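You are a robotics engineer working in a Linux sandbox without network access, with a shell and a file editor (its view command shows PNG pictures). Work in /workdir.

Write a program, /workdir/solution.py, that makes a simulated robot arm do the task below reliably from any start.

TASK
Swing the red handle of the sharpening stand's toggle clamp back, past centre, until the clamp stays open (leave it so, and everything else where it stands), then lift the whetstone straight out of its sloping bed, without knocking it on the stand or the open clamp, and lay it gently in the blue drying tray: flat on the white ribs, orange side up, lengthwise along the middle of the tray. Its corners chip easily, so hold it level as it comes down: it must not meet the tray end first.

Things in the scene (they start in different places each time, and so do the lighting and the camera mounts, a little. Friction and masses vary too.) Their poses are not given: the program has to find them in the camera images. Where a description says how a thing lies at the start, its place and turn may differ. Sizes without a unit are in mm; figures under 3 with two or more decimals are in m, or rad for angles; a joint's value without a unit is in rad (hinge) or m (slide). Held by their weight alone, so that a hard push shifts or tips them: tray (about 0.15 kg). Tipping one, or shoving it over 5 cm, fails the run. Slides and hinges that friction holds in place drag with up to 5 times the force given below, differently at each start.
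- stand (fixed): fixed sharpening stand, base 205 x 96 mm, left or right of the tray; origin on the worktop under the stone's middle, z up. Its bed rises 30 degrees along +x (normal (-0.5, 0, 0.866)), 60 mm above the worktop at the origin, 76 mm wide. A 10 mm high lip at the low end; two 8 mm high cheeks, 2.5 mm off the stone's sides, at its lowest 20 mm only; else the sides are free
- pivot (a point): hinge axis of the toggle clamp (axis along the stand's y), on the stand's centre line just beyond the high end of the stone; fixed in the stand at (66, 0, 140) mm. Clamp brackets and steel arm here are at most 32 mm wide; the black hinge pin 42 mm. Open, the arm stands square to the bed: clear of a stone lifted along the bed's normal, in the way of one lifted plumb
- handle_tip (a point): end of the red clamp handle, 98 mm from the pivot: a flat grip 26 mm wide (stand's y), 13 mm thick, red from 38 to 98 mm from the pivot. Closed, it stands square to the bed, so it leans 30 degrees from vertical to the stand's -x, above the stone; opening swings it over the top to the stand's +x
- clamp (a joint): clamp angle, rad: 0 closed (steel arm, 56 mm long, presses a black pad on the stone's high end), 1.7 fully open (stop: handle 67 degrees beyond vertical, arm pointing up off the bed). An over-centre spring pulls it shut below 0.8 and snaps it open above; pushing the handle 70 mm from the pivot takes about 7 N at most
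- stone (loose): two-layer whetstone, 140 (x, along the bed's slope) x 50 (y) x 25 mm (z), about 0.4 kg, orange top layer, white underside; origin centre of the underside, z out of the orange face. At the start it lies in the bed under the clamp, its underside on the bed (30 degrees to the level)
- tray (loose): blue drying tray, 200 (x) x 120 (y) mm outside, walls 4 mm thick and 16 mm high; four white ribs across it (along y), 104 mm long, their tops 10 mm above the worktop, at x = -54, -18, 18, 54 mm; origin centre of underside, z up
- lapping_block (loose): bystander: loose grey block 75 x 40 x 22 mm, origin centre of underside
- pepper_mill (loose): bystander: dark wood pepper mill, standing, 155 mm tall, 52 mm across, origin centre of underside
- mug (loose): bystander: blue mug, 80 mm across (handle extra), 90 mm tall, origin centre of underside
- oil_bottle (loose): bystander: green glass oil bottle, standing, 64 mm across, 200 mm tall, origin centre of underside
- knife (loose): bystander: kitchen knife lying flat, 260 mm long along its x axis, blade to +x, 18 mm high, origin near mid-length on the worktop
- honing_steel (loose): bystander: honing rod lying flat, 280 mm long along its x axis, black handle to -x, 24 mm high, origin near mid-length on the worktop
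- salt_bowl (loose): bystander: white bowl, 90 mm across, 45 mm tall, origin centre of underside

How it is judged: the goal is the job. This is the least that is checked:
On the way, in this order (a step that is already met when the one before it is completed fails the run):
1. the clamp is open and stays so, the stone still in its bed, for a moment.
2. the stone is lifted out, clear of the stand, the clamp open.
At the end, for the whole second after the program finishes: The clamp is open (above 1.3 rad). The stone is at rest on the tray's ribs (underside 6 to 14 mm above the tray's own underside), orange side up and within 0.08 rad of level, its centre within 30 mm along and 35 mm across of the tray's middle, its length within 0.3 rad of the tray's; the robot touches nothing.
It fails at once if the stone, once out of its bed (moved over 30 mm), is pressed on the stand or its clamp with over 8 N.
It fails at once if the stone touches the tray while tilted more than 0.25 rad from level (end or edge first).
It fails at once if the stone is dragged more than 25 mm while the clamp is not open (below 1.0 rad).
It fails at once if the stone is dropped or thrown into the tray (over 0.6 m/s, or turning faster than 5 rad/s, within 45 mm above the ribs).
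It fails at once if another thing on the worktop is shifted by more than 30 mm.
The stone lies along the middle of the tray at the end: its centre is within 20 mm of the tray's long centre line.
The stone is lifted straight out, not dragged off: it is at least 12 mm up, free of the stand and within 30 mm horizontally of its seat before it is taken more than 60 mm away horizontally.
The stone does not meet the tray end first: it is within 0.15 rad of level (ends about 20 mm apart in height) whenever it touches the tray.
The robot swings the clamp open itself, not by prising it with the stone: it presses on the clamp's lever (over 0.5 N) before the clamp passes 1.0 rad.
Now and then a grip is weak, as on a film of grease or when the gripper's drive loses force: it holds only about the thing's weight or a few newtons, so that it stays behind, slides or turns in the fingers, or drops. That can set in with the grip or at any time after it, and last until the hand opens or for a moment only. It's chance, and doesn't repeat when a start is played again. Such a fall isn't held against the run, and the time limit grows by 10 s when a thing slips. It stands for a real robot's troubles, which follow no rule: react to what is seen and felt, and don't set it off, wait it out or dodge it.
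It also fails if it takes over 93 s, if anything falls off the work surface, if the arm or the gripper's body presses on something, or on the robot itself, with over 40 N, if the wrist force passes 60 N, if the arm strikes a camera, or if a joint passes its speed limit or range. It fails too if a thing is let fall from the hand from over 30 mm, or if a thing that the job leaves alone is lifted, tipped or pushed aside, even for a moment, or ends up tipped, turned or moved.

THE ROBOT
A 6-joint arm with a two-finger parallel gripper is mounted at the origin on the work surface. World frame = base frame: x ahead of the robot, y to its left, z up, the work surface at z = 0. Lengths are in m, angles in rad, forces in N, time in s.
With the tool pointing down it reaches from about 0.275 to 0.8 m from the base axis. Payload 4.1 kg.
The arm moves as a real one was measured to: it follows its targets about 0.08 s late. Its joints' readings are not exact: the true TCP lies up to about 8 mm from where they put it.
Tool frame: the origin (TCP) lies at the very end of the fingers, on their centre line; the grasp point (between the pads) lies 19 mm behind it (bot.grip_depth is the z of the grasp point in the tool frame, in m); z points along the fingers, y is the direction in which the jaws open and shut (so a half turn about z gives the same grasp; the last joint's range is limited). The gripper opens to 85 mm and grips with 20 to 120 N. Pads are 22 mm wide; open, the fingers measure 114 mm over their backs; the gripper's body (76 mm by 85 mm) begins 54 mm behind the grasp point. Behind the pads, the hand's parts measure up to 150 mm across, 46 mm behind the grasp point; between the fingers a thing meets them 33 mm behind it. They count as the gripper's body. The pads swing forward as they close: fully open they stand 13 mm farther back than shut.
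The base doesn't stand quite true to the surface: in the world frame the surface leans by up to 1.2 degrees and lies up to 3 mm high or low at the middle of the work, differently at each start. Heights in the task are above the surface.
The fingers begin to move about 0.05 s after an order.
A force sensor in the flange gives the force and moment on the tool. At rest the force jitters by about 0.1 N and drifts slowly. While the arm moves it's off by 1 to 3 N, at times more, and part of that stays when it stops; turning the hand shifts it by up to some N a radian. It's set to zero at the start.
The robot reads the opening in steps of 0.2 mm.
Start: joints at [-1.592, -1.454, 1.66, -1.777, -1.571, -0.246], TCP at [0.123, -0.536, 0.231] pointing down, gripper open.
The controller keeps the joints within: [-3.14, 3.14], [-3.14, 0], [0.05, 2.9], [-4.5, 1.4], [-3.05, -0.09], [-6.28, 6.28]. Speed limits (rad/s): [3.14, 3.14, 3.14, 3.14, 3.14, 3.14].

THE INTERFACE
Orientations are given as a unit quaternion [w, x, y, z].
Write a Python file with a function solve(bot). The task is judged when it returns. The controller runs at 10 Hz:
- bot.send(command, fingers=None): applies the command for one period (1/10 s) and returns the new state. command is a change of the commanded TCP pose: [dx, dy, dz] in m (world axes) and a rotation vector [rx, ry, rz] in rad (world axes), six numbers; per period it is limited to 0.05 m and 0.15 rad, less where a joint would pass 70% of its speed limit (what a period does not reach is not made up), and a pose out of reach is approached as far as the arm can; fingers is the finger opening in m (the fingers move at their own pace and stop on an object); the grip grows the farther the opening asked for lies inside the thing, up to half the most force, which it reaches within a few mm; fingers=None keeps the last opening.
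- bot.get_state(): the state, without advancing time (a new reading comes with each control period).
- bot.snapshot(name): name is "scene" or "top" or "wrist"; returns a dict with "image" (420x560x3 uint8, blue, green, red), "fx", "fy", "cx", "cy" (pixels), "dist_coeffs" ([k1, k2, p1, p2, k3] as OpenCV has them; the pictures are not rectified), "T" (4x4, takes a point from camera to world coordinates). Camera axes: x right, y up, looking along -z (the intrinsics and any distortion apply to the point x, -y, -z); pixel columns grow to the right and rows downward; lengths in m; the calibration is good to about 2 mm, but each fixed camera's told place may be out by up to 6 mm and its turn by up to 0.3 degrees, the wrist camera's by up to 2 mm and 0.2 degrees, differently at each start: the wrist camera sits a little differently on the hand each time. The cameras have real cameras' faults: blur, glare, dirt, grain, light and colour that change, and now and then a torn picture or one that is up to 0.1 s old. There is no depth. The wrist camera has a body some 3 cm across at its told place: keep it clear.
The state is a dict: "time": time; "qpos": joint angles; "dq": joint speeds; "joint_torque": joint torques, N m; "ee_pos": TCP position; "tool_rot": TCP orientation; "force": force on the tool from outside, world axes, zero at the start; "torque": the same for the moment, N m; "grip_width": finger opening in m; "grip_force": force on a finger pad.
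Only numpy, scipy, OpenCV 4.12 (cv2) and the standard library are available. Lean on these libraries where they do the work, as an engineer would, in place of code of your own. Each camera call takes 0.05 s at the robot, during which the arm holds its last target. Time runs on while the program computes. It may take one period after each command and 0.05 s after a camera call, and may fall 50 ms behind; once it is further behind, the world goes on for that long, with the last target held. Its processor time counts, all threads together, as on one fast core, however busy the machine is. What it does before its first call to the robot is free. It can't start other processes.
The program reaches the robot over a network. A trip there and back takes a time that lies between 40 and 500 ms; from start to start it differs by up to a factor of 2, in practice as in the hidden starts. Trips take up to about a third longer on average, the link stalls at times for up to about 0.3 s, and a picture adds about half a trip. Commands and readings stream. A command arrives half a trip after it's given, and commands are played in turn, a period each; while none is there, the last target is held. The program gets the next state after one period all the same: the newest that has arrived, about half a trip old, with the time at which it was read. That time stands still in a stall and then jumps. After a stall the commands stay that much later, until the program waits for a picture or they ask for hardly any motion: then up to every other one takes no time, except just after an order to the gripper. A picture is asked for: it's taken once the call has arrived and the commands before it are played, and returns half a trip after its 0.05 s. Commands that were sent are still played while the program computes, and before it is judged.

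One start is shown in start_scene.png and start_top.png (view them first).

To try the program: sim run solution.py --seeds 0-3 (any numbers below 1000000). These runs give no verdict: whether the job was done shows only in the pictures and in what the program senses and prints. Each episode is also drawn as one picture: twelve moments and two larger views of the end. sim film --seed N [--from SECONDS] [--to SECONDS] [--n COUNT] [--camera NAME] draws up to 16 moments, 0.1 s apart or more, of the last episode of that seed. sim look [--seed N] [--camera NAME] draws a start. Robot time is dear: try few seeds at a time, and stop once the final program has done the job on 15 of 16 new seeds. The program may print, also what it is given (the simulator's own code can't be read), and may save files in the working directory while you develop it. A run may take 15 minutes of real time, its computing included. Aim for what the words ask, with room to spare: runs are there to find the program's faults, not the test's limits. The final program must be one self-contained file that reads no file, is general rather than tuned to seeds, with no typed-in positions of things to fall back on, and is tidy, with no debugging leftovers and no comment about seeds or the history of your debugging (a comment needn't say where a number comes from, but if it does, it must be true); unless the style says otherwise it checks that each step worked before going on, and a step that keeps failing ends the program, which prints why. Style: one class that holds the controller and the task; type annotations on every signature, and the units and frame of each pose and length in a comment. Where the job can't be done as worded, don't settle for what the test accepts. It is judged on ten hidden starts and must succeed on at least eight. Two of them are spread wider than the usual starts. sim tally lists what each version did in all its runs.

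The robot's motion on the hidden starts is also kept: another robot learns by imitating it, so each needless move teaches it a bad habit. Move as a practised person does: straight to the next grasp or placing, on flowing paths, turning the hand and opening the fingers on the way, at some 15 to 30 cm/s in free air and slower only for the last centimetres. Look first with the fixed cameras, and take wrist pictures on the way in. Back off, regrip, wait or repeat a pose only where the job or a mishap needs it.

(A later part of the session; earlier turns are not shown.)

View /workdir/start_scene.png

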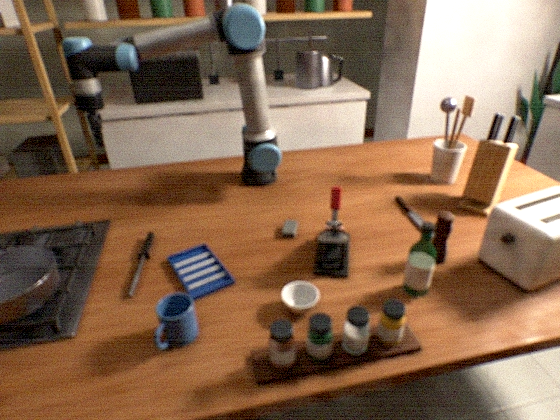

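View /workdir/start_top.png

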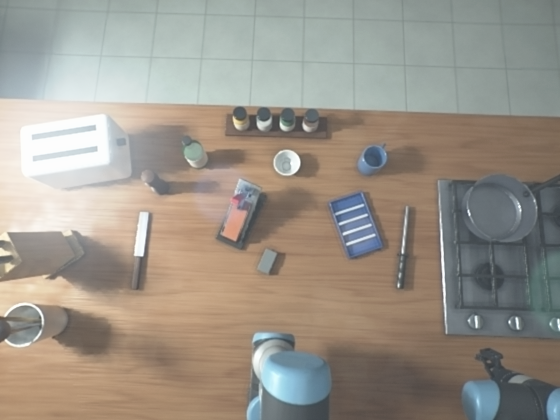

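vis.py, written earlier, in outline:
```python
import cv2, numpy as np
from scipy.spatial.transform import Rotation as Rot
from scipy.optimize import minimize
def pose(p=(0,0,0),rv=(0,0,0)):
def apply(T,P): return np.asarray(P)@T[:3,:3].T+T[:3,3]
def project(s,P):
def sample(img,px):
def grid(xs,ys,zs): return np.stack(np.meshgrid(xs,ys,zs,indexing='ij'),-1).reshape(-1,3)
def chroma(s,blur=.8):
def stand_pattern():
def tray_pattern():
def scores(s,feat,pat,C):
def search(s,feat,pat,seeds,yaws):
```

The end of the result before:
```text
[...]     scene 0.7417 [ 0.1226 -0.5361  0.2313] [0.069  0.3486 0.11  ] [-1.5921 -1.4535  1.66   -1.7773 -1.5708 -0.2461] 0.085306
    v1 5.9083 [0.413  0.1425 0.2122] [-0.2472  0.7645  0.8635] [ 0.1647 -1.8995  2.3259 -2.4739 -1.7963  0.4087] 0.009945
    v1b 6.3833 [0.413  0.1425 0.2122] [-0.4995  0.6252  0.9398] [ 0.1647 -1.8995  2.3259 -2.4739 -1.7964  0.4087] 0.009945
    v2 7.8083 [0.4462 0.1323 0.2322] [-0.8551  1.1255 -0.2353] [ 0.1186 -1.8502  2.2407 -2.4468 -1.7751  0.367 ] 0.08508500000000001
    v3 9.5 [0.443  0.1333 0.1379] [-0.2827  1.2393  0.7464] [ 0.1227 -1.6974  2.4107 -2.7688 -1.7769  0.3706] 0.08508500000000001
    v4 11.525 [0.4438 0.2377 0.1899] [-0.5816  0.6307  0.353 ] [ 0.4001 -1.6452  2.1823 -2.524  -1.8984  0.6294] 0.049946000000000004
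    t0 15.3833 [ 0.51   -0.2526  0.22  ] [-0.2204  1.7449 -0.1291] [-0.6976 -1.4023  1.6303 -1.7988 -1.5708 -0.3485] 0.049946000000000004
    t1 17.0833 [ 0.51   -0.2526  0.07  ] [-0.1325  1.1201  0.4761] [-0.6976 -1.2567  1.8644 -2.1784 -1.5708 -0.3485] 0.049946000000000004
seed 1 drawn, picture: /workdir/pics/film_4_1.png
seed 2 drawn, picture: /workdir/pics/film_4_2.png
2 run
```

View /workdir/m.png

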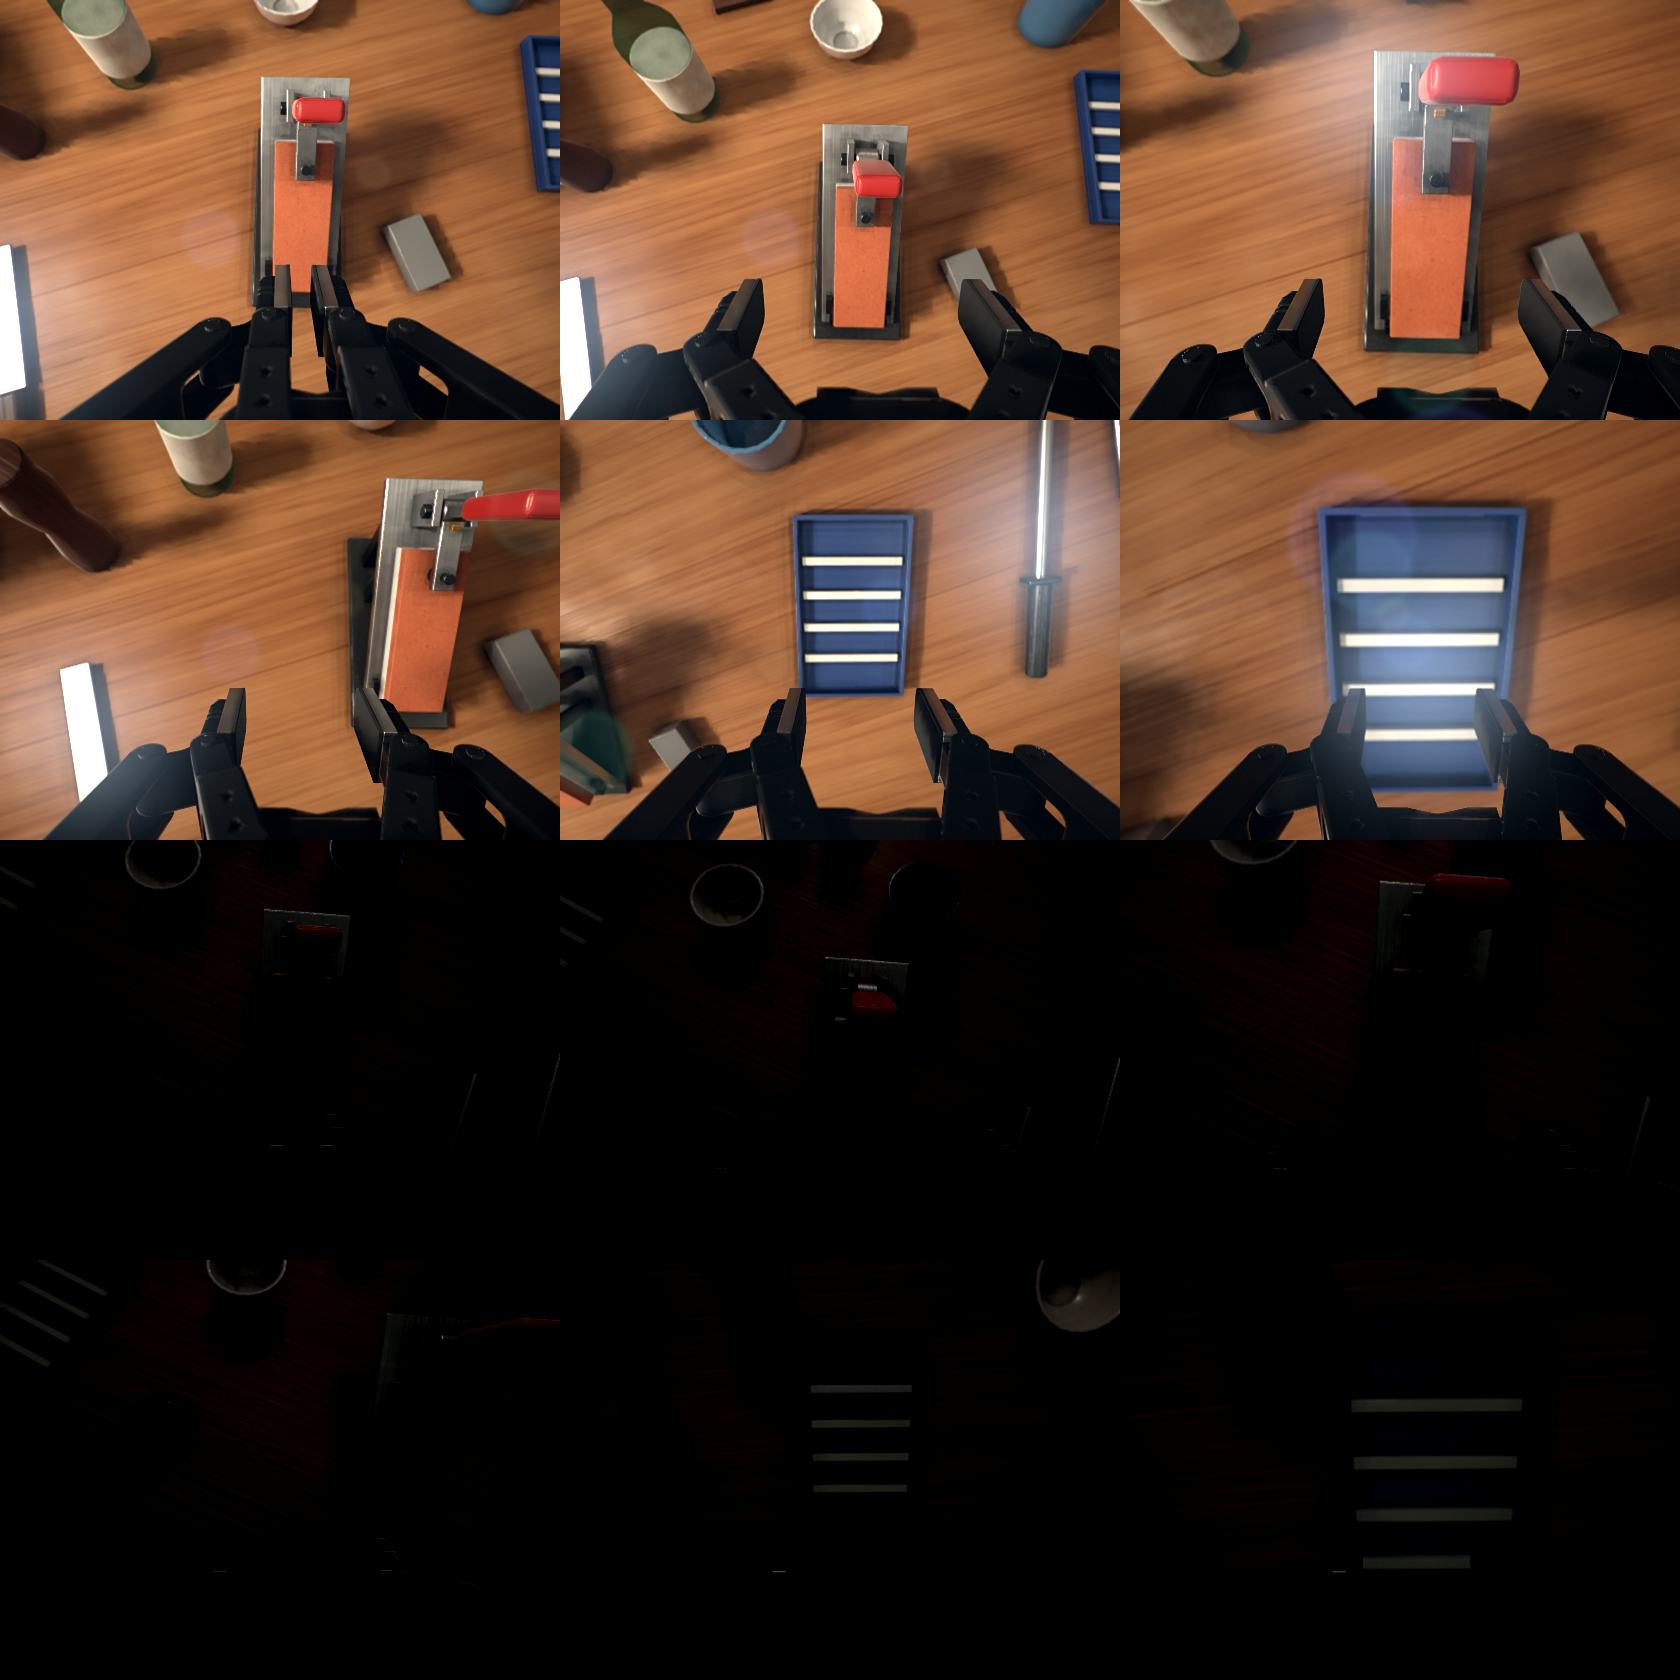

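```bash
cd /workdir; python3 -c "
import pickle,glob,cv2,numpy as np
r=[]
L=pickle.load(open(sorted(glob.glob('data/f_*'))[1],'rb'));print(L['a']);im=[s['image'] for s in L['snaps'] if s['tag'] in('v1','v2','v3','v4','t0','t1')]
for i in im: print(np.percentile(i.reshape(-1,3),[10,50,90,99],axis=0).tolist())
print(im[1][200:215,290:320,2])
r+=[np.hstack(im[:3]),np.hstack(im[3:])]
cv2.imwrite('z.png',(255*np.clip(np.vstack(r)/40,0,1)**.45).astype(np.uint8))"
for s in $(seq 0 47); do p=$(sim look --seed $s --camera wrist | awk '{print $2}'); mv $p looks/wrist_$s.png;p=$(sim look --seed $s --camera scene | awk '{print $2}'); mv $p looks/scene_$s.png; done; python3 -c "
import cv2,numpy as np
for n in('wrist','scene'):
  ims=[cv2.resize(cv2.imread(f'looks/{n}_{i}.png'),None,fx=.5,fy=.5,interpolation=cv2.INTER_AREA) for i in range(48)]
  cv2.imwrite(n+'.png',np.vstack([np.hstack(ims[i:i+6]) for i in range(0,48,6)]))"
```

View /workdir/z.png

View /workdir/wrist.png

View /workdir/scene.png

View /workdir/pics/film_4_1.png

```text
(np.float64(0.7403431732409185), array([ 0.5426    , -0.2684    ,  0.44359878]))
[[0.0, 0.0, 0.0], [0.0, 0.0, 0.0], [0.0, 0.0, 4.0], [8.0, 11.0, 15.0]]
[[0.0, 0.0, 0.0], [0.0, 0.0, 0.0], [0.0, 0.0, 7.0], [8.0, 11.0, 19.0]]
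[[0.0, 0.0, 0.0], [0.0, 0.0, 0.0], [0.0, 0.0, 9.0], [8.0, 11.0, 19.0]]
[[0.0, 0.0, 0.0], [0.0, 0.0, 0.0], [0.0, 0.0, 8.0], [9.0, 12.0, 18.0]]
[[0.0, 0.0, 0.0], [0.0, 0.0, 0.0], [0.0, 0.0, 4.0], [23.0, 29.0, 30.0]]
[[0.0, 0.0, 0.0], [0.0, 0.0, 0.0], [0.0, 0.0, 5.0], [25.0, 30.0, 30.0]]
[[0 0 0 0 0 0 0 0 0 0 0 0 0 0 0 0 0 0 0 0 0 0 0 0 0 0 0 0 0 0]
 [0 0 0 0 0 0 0 0 0 0 0 0 0 0 0 0 0 0 0 0 0 0 0 0 0 0 0 0 0 0]
 [0 0 0 0 0 0 0 0 0 0 0 0 0 0 0 0 0 0 0 0 0 0 0 0 0 0 0 0 0 0]
 [0 0 0 0 0 0 0 0 0 0 0 0 0 0 0 0 0 0 0 0 0 0 0 0 0 0 0 0 0 0]
 [0 0 0 0 0 0 0 0 0 0 0 0 0 0 0 0 0 0 0 0 0 0 0 0 0 0 0 0 0 0]
 [0 0 0 0 0 0 0 0 0 0 0 0 0 0 0 0 0 0 0 0 0 0 0 0 0 0 0 0 0 0]
 [0 0 0 0 0 0 0 0 0 0 0 0 0 0 0 0 0 0 0 0 0 0 0 0 0 0 0 0 0 0]
 [0 0 0 0 0 0 0 0 0 0 0 0 0 0 0 0 0 0 0 0 0 0 0 0 0 0 0 0 0 0]
 [0 0 0 0 0 0 0 0 0 0 0 0 0 0 0 0 0 0 0 0 0 0 0 0 0 0 0 0 0 0]
 [0 0 0 0 0 0 0 0 0 0 0 0 0 0 0 0 0 0 0 0 0 0 0 0 0 0 0 0 0 0]
 [0 0 0 0 0 0 0 0 0 0 0 0 0 0 0 0 0 0 0 0 0 0 0 0 0 0 0 0 0 0]
 [0 0 0 0 0 0 0 0 0 0 0 0 0 0 0 0 0 0 0 0 0 0 0 0 0 0 0 0 0 0]
 [0 0 0 0 0 0 0 0 0 0 0 0 0 0 0 0 0 0 0 0 0 0 0 0 0 0 0 0 0 0]
 [0 0 0 0 0 0 0 0 0 0 0 0 0 0 0 0 0 0 0 0 0 0 0 0 0 0 0 0 0 0]
 [0 0 0 0 0 0 0 0 0 0 0 0 0 0 0 0 0 0 0 0 0 0 0 0 0 0 0 0 0 0]]
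```

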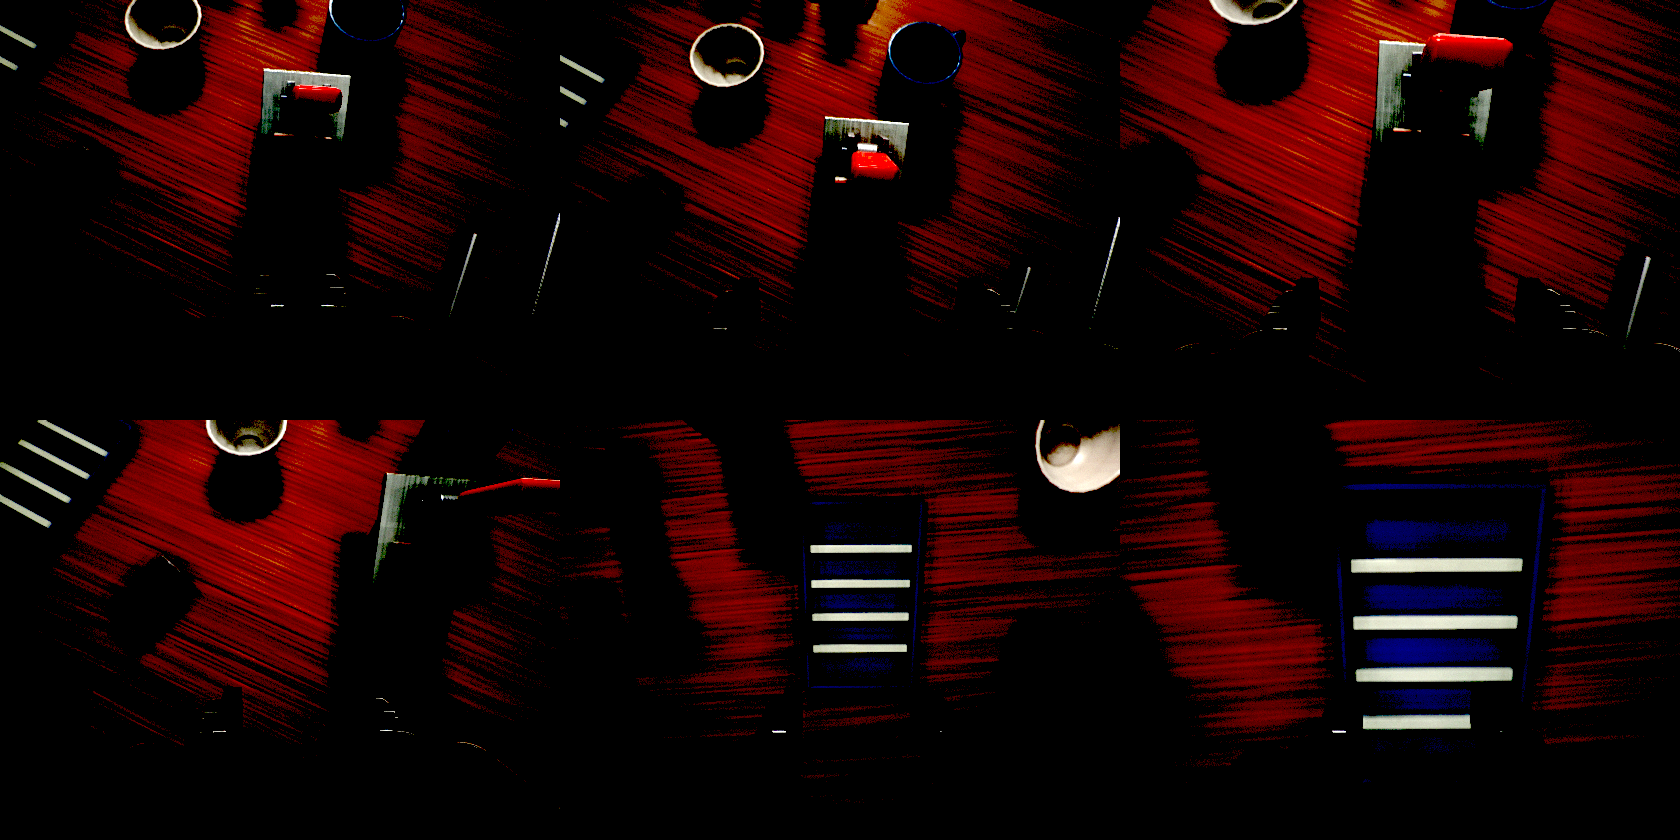

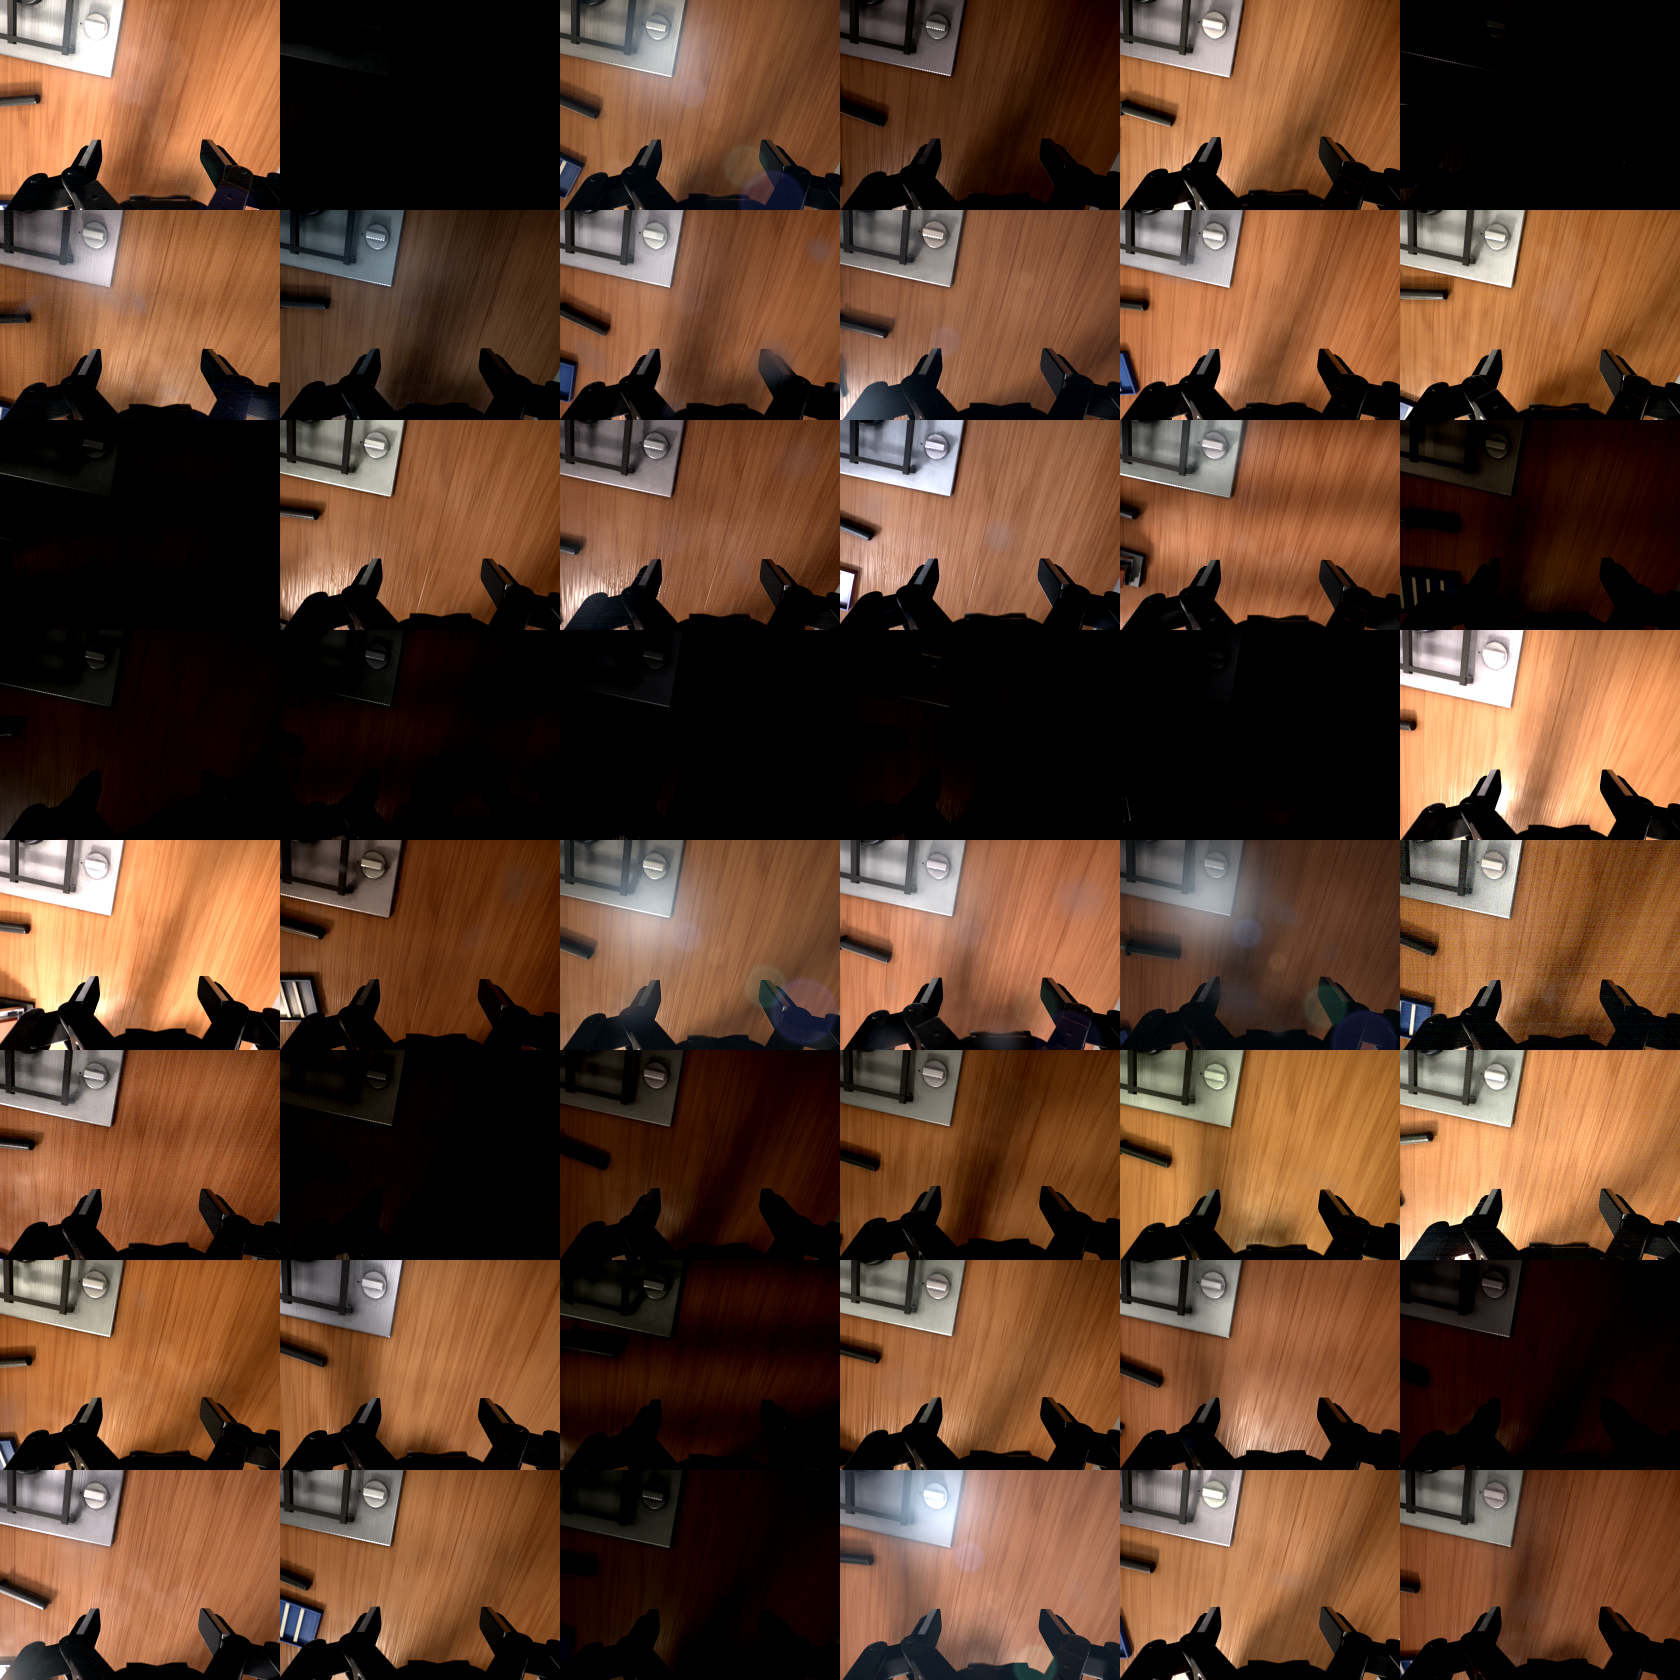

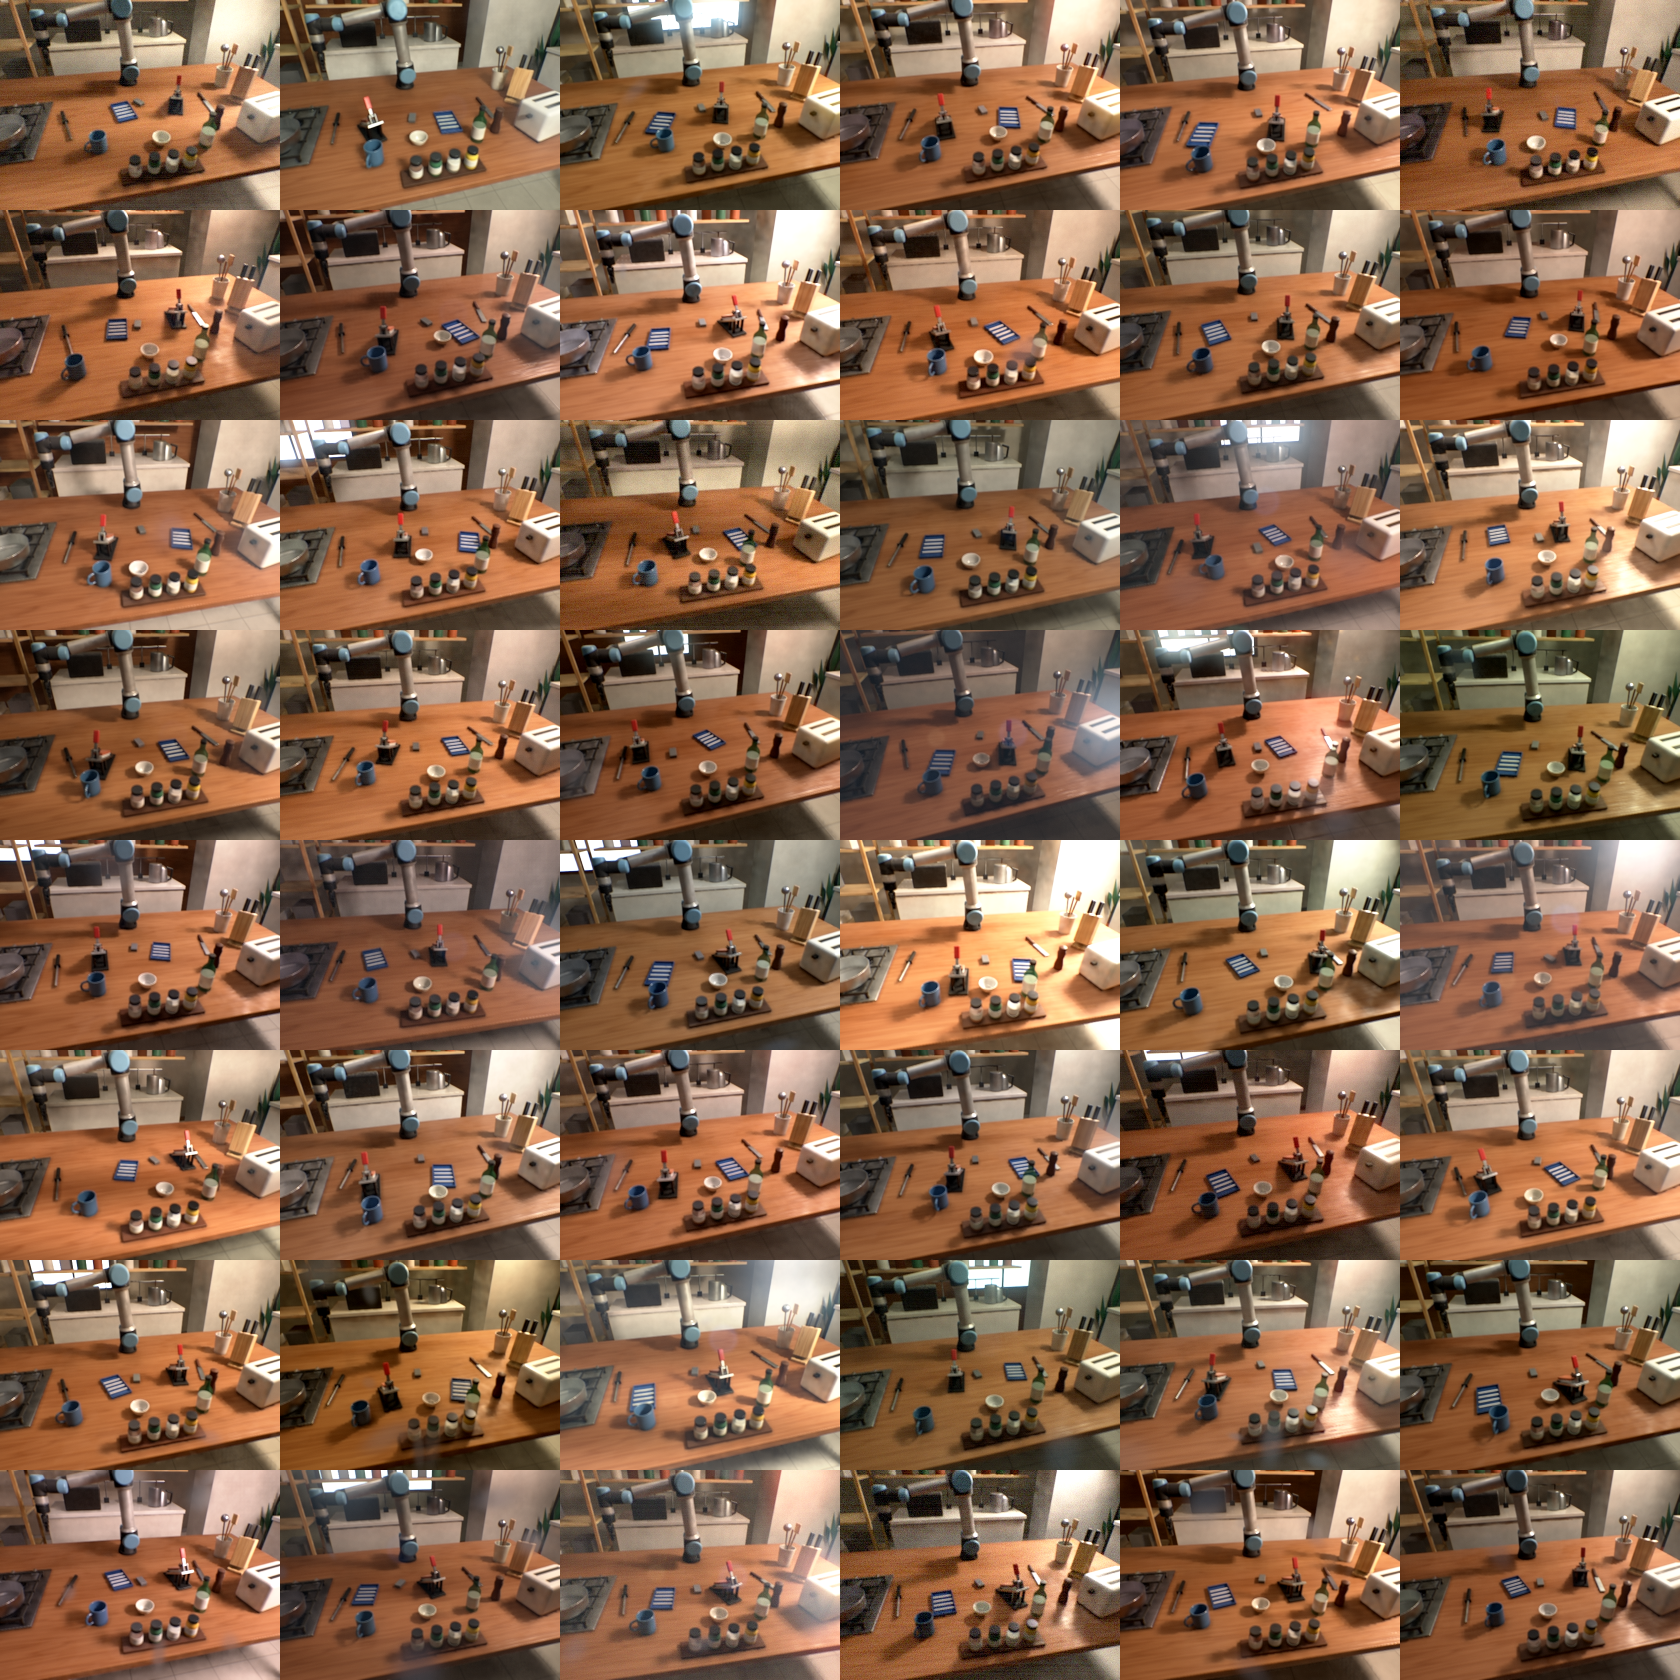

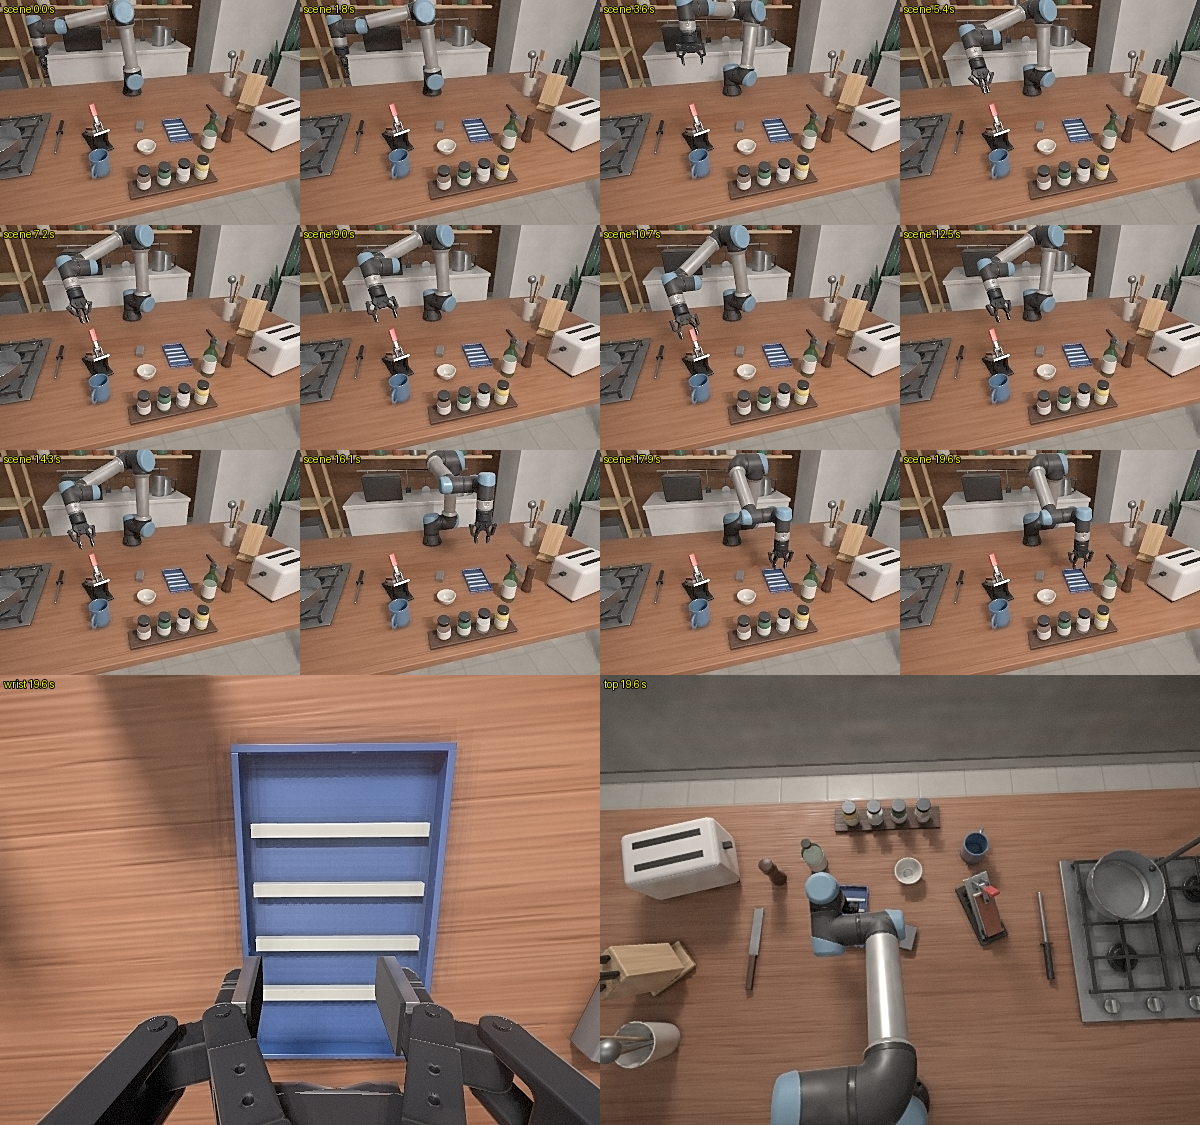

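```bash
cd /workdir; python3 -c "
import pickle,glob,cv2,numpy as np
from vis import *
L=pickle.load(open(sorted(glob.glob('data/f_*'))[0],'rb'));S={s['tag']:s for s in L['snaps']}
cv2.imwrite('z.png',cv2.resize(np.hstack([S['v2']['image'][30:370,230:370],S['v3']['image'][30:370,230:410],S['v4']['image'][30:370,330:560]]),None,fx=3.4,fy=3.4,interpolation=cv2.INTER_CUBIC))
for i in range(48):
    im=cv2.imread(f'looks/wrist_{i}.png')
    if im.mean()<25: print(i,np.percentile(im[:120,:200,1],[50,90,99]),np.percentile(im[:250,250:,2],[50,90,99]))
for s,c in L['states'][5:45:2]: print(s['time'],(s['ee_pos']-c).round(4),s['force'].round(1),s['grip_width'])
print(np.linalg.inv(pose(S['v2']['state']['ee_pos'],Rot.from_quat(S['v2']['state']['tool_rot'],scalar_first=True).as_rotvec()))@S['v2']['T'])
"; sim film --seed 2 --from 0 --to 0.1 --n 1 --camera top;sim film --seed 1 --from 0 --to 0.1 --n 1 --camera scene
```

View /workdir/z.png

```text
1 [ 0.  9. 25.] [0. 0. 1.]
5 [ 0.  0. 15.] [0. 0. 0.]
12 [ 0. 12. 30.] [0. 3. 7.]
17 [ 7. 34. 43.] [30. 41. 48.]
18 [ 0.  9. 33.] [ 9. 14. 16.]
19 [ 0.  9. 37.] [ 4. 16. 22.]
20 [ 0.  4. 14.] [0. 0. 0.]
21 [0. 0. 0.] [0. 0. 3.]
22 [0. 0. 5.] [0. 0. 0.]
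31 [ 0. 12. 19.] [0. 4. 8.]
32 [15. 41. 72.] [37. 51. 57.]
38 [ 4. 32. 64.] [27. 43. 51.]
41 [ 7. 34. 52.] [ 9. 22. 26.]
44 [ 4. 26. 36.] [12. 21. 25.]
1.4333 [-0.0337 -0.0424 -0.0147] [ 0.3 -1.1 -1.2] 0.085306
1.625 [-0.0565 -0.071  -0.0246] [-0.4 -1.2 -1.4] 0.085306
1.825 [-0.0726 -0.0916 -0.0316] [ 0.7 -0.4 -1.3] 0.085306
2.0167 [-0.0797 -0.1009 -0.0347] [-1.6  0.9 -0.4] 0.085306
2.2333 [-0.0697 -0.0885 -0.0303] [-0.6  1.5 -0.8] 0.085306
2.4333 [-0.053  -0.0675 -0.0231] [-1.1  0.9 -0. ] 0.085306
2.6333 [-0.031  -0.0394 -0.0134] [-0.1  0.1  0.2] 0.085306
2.8083 [-0.0131 -0.0167 -0.0056] [-0.9  1.2 -0.9] 0.085306
3.0083 [-0.0024 -0.0045 -0.0004] [-0.5  1.  -0.1] 0.085306
3.2333 [-0.002  -0.0124  0.0037] [-0.4  0.5  0.1] 0.078676
3.425 [-0.0054 -0.0338  0.01  ] [-0.1  0.4  0.1] 0.051493000000000004
3.6333 [-0.0094 -0.059   0.0177] [-0.4  0.4  0.4] 0.018785
3.8417 [-0.0129 -0.0811  0.0243] [-0.9  1.   1.3] 0.009945
3.9833 [-0.0176 -0.1107  0.0332] [0.7 1.4 0.1] 0.009945
4.225 [-0.0171 -0.1092  0.0328] [-0.1  1.1  0.4] 0.009945
4.4333 [-0.0161 -0.1037  0.0311] [-0.7  0.8  0.2] 0.009945
4.6167 [-0.0148 -0.095   0.0284] [-0.1 -0.1  1.9] 0.009945
4.7333 [-0.0147 -0.0943  0.0282] [1.  0.5 1.9] 0.009945
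5.0333 [-0.0082 -0.0496  0.0146] [-1.1  2.7 -1.2] 0.009945
5.225 [-0.0052 -0.0337  0.0101] [-0.3  0.8 -0.4] 0.009945
[[-1.07846193e-04  9.51603543e-01  3.07328302e-01  7.89589949e-02]
 [ 9.99999884e-01  2.47002274e-04 -4.13896338e-04 -9.03611960e-03]
 [-4.69776011e-04  3.07328221e-01 -9.51603459e-01 -1.42926988e-01]
 [ 0.00000000e+00  0.00000000e+00  0.00000000e+00  1.00000000e+00]]
picture: /workdir/pics/part_0_2.png
picture: /workdir/pics/part_1_1.png
```

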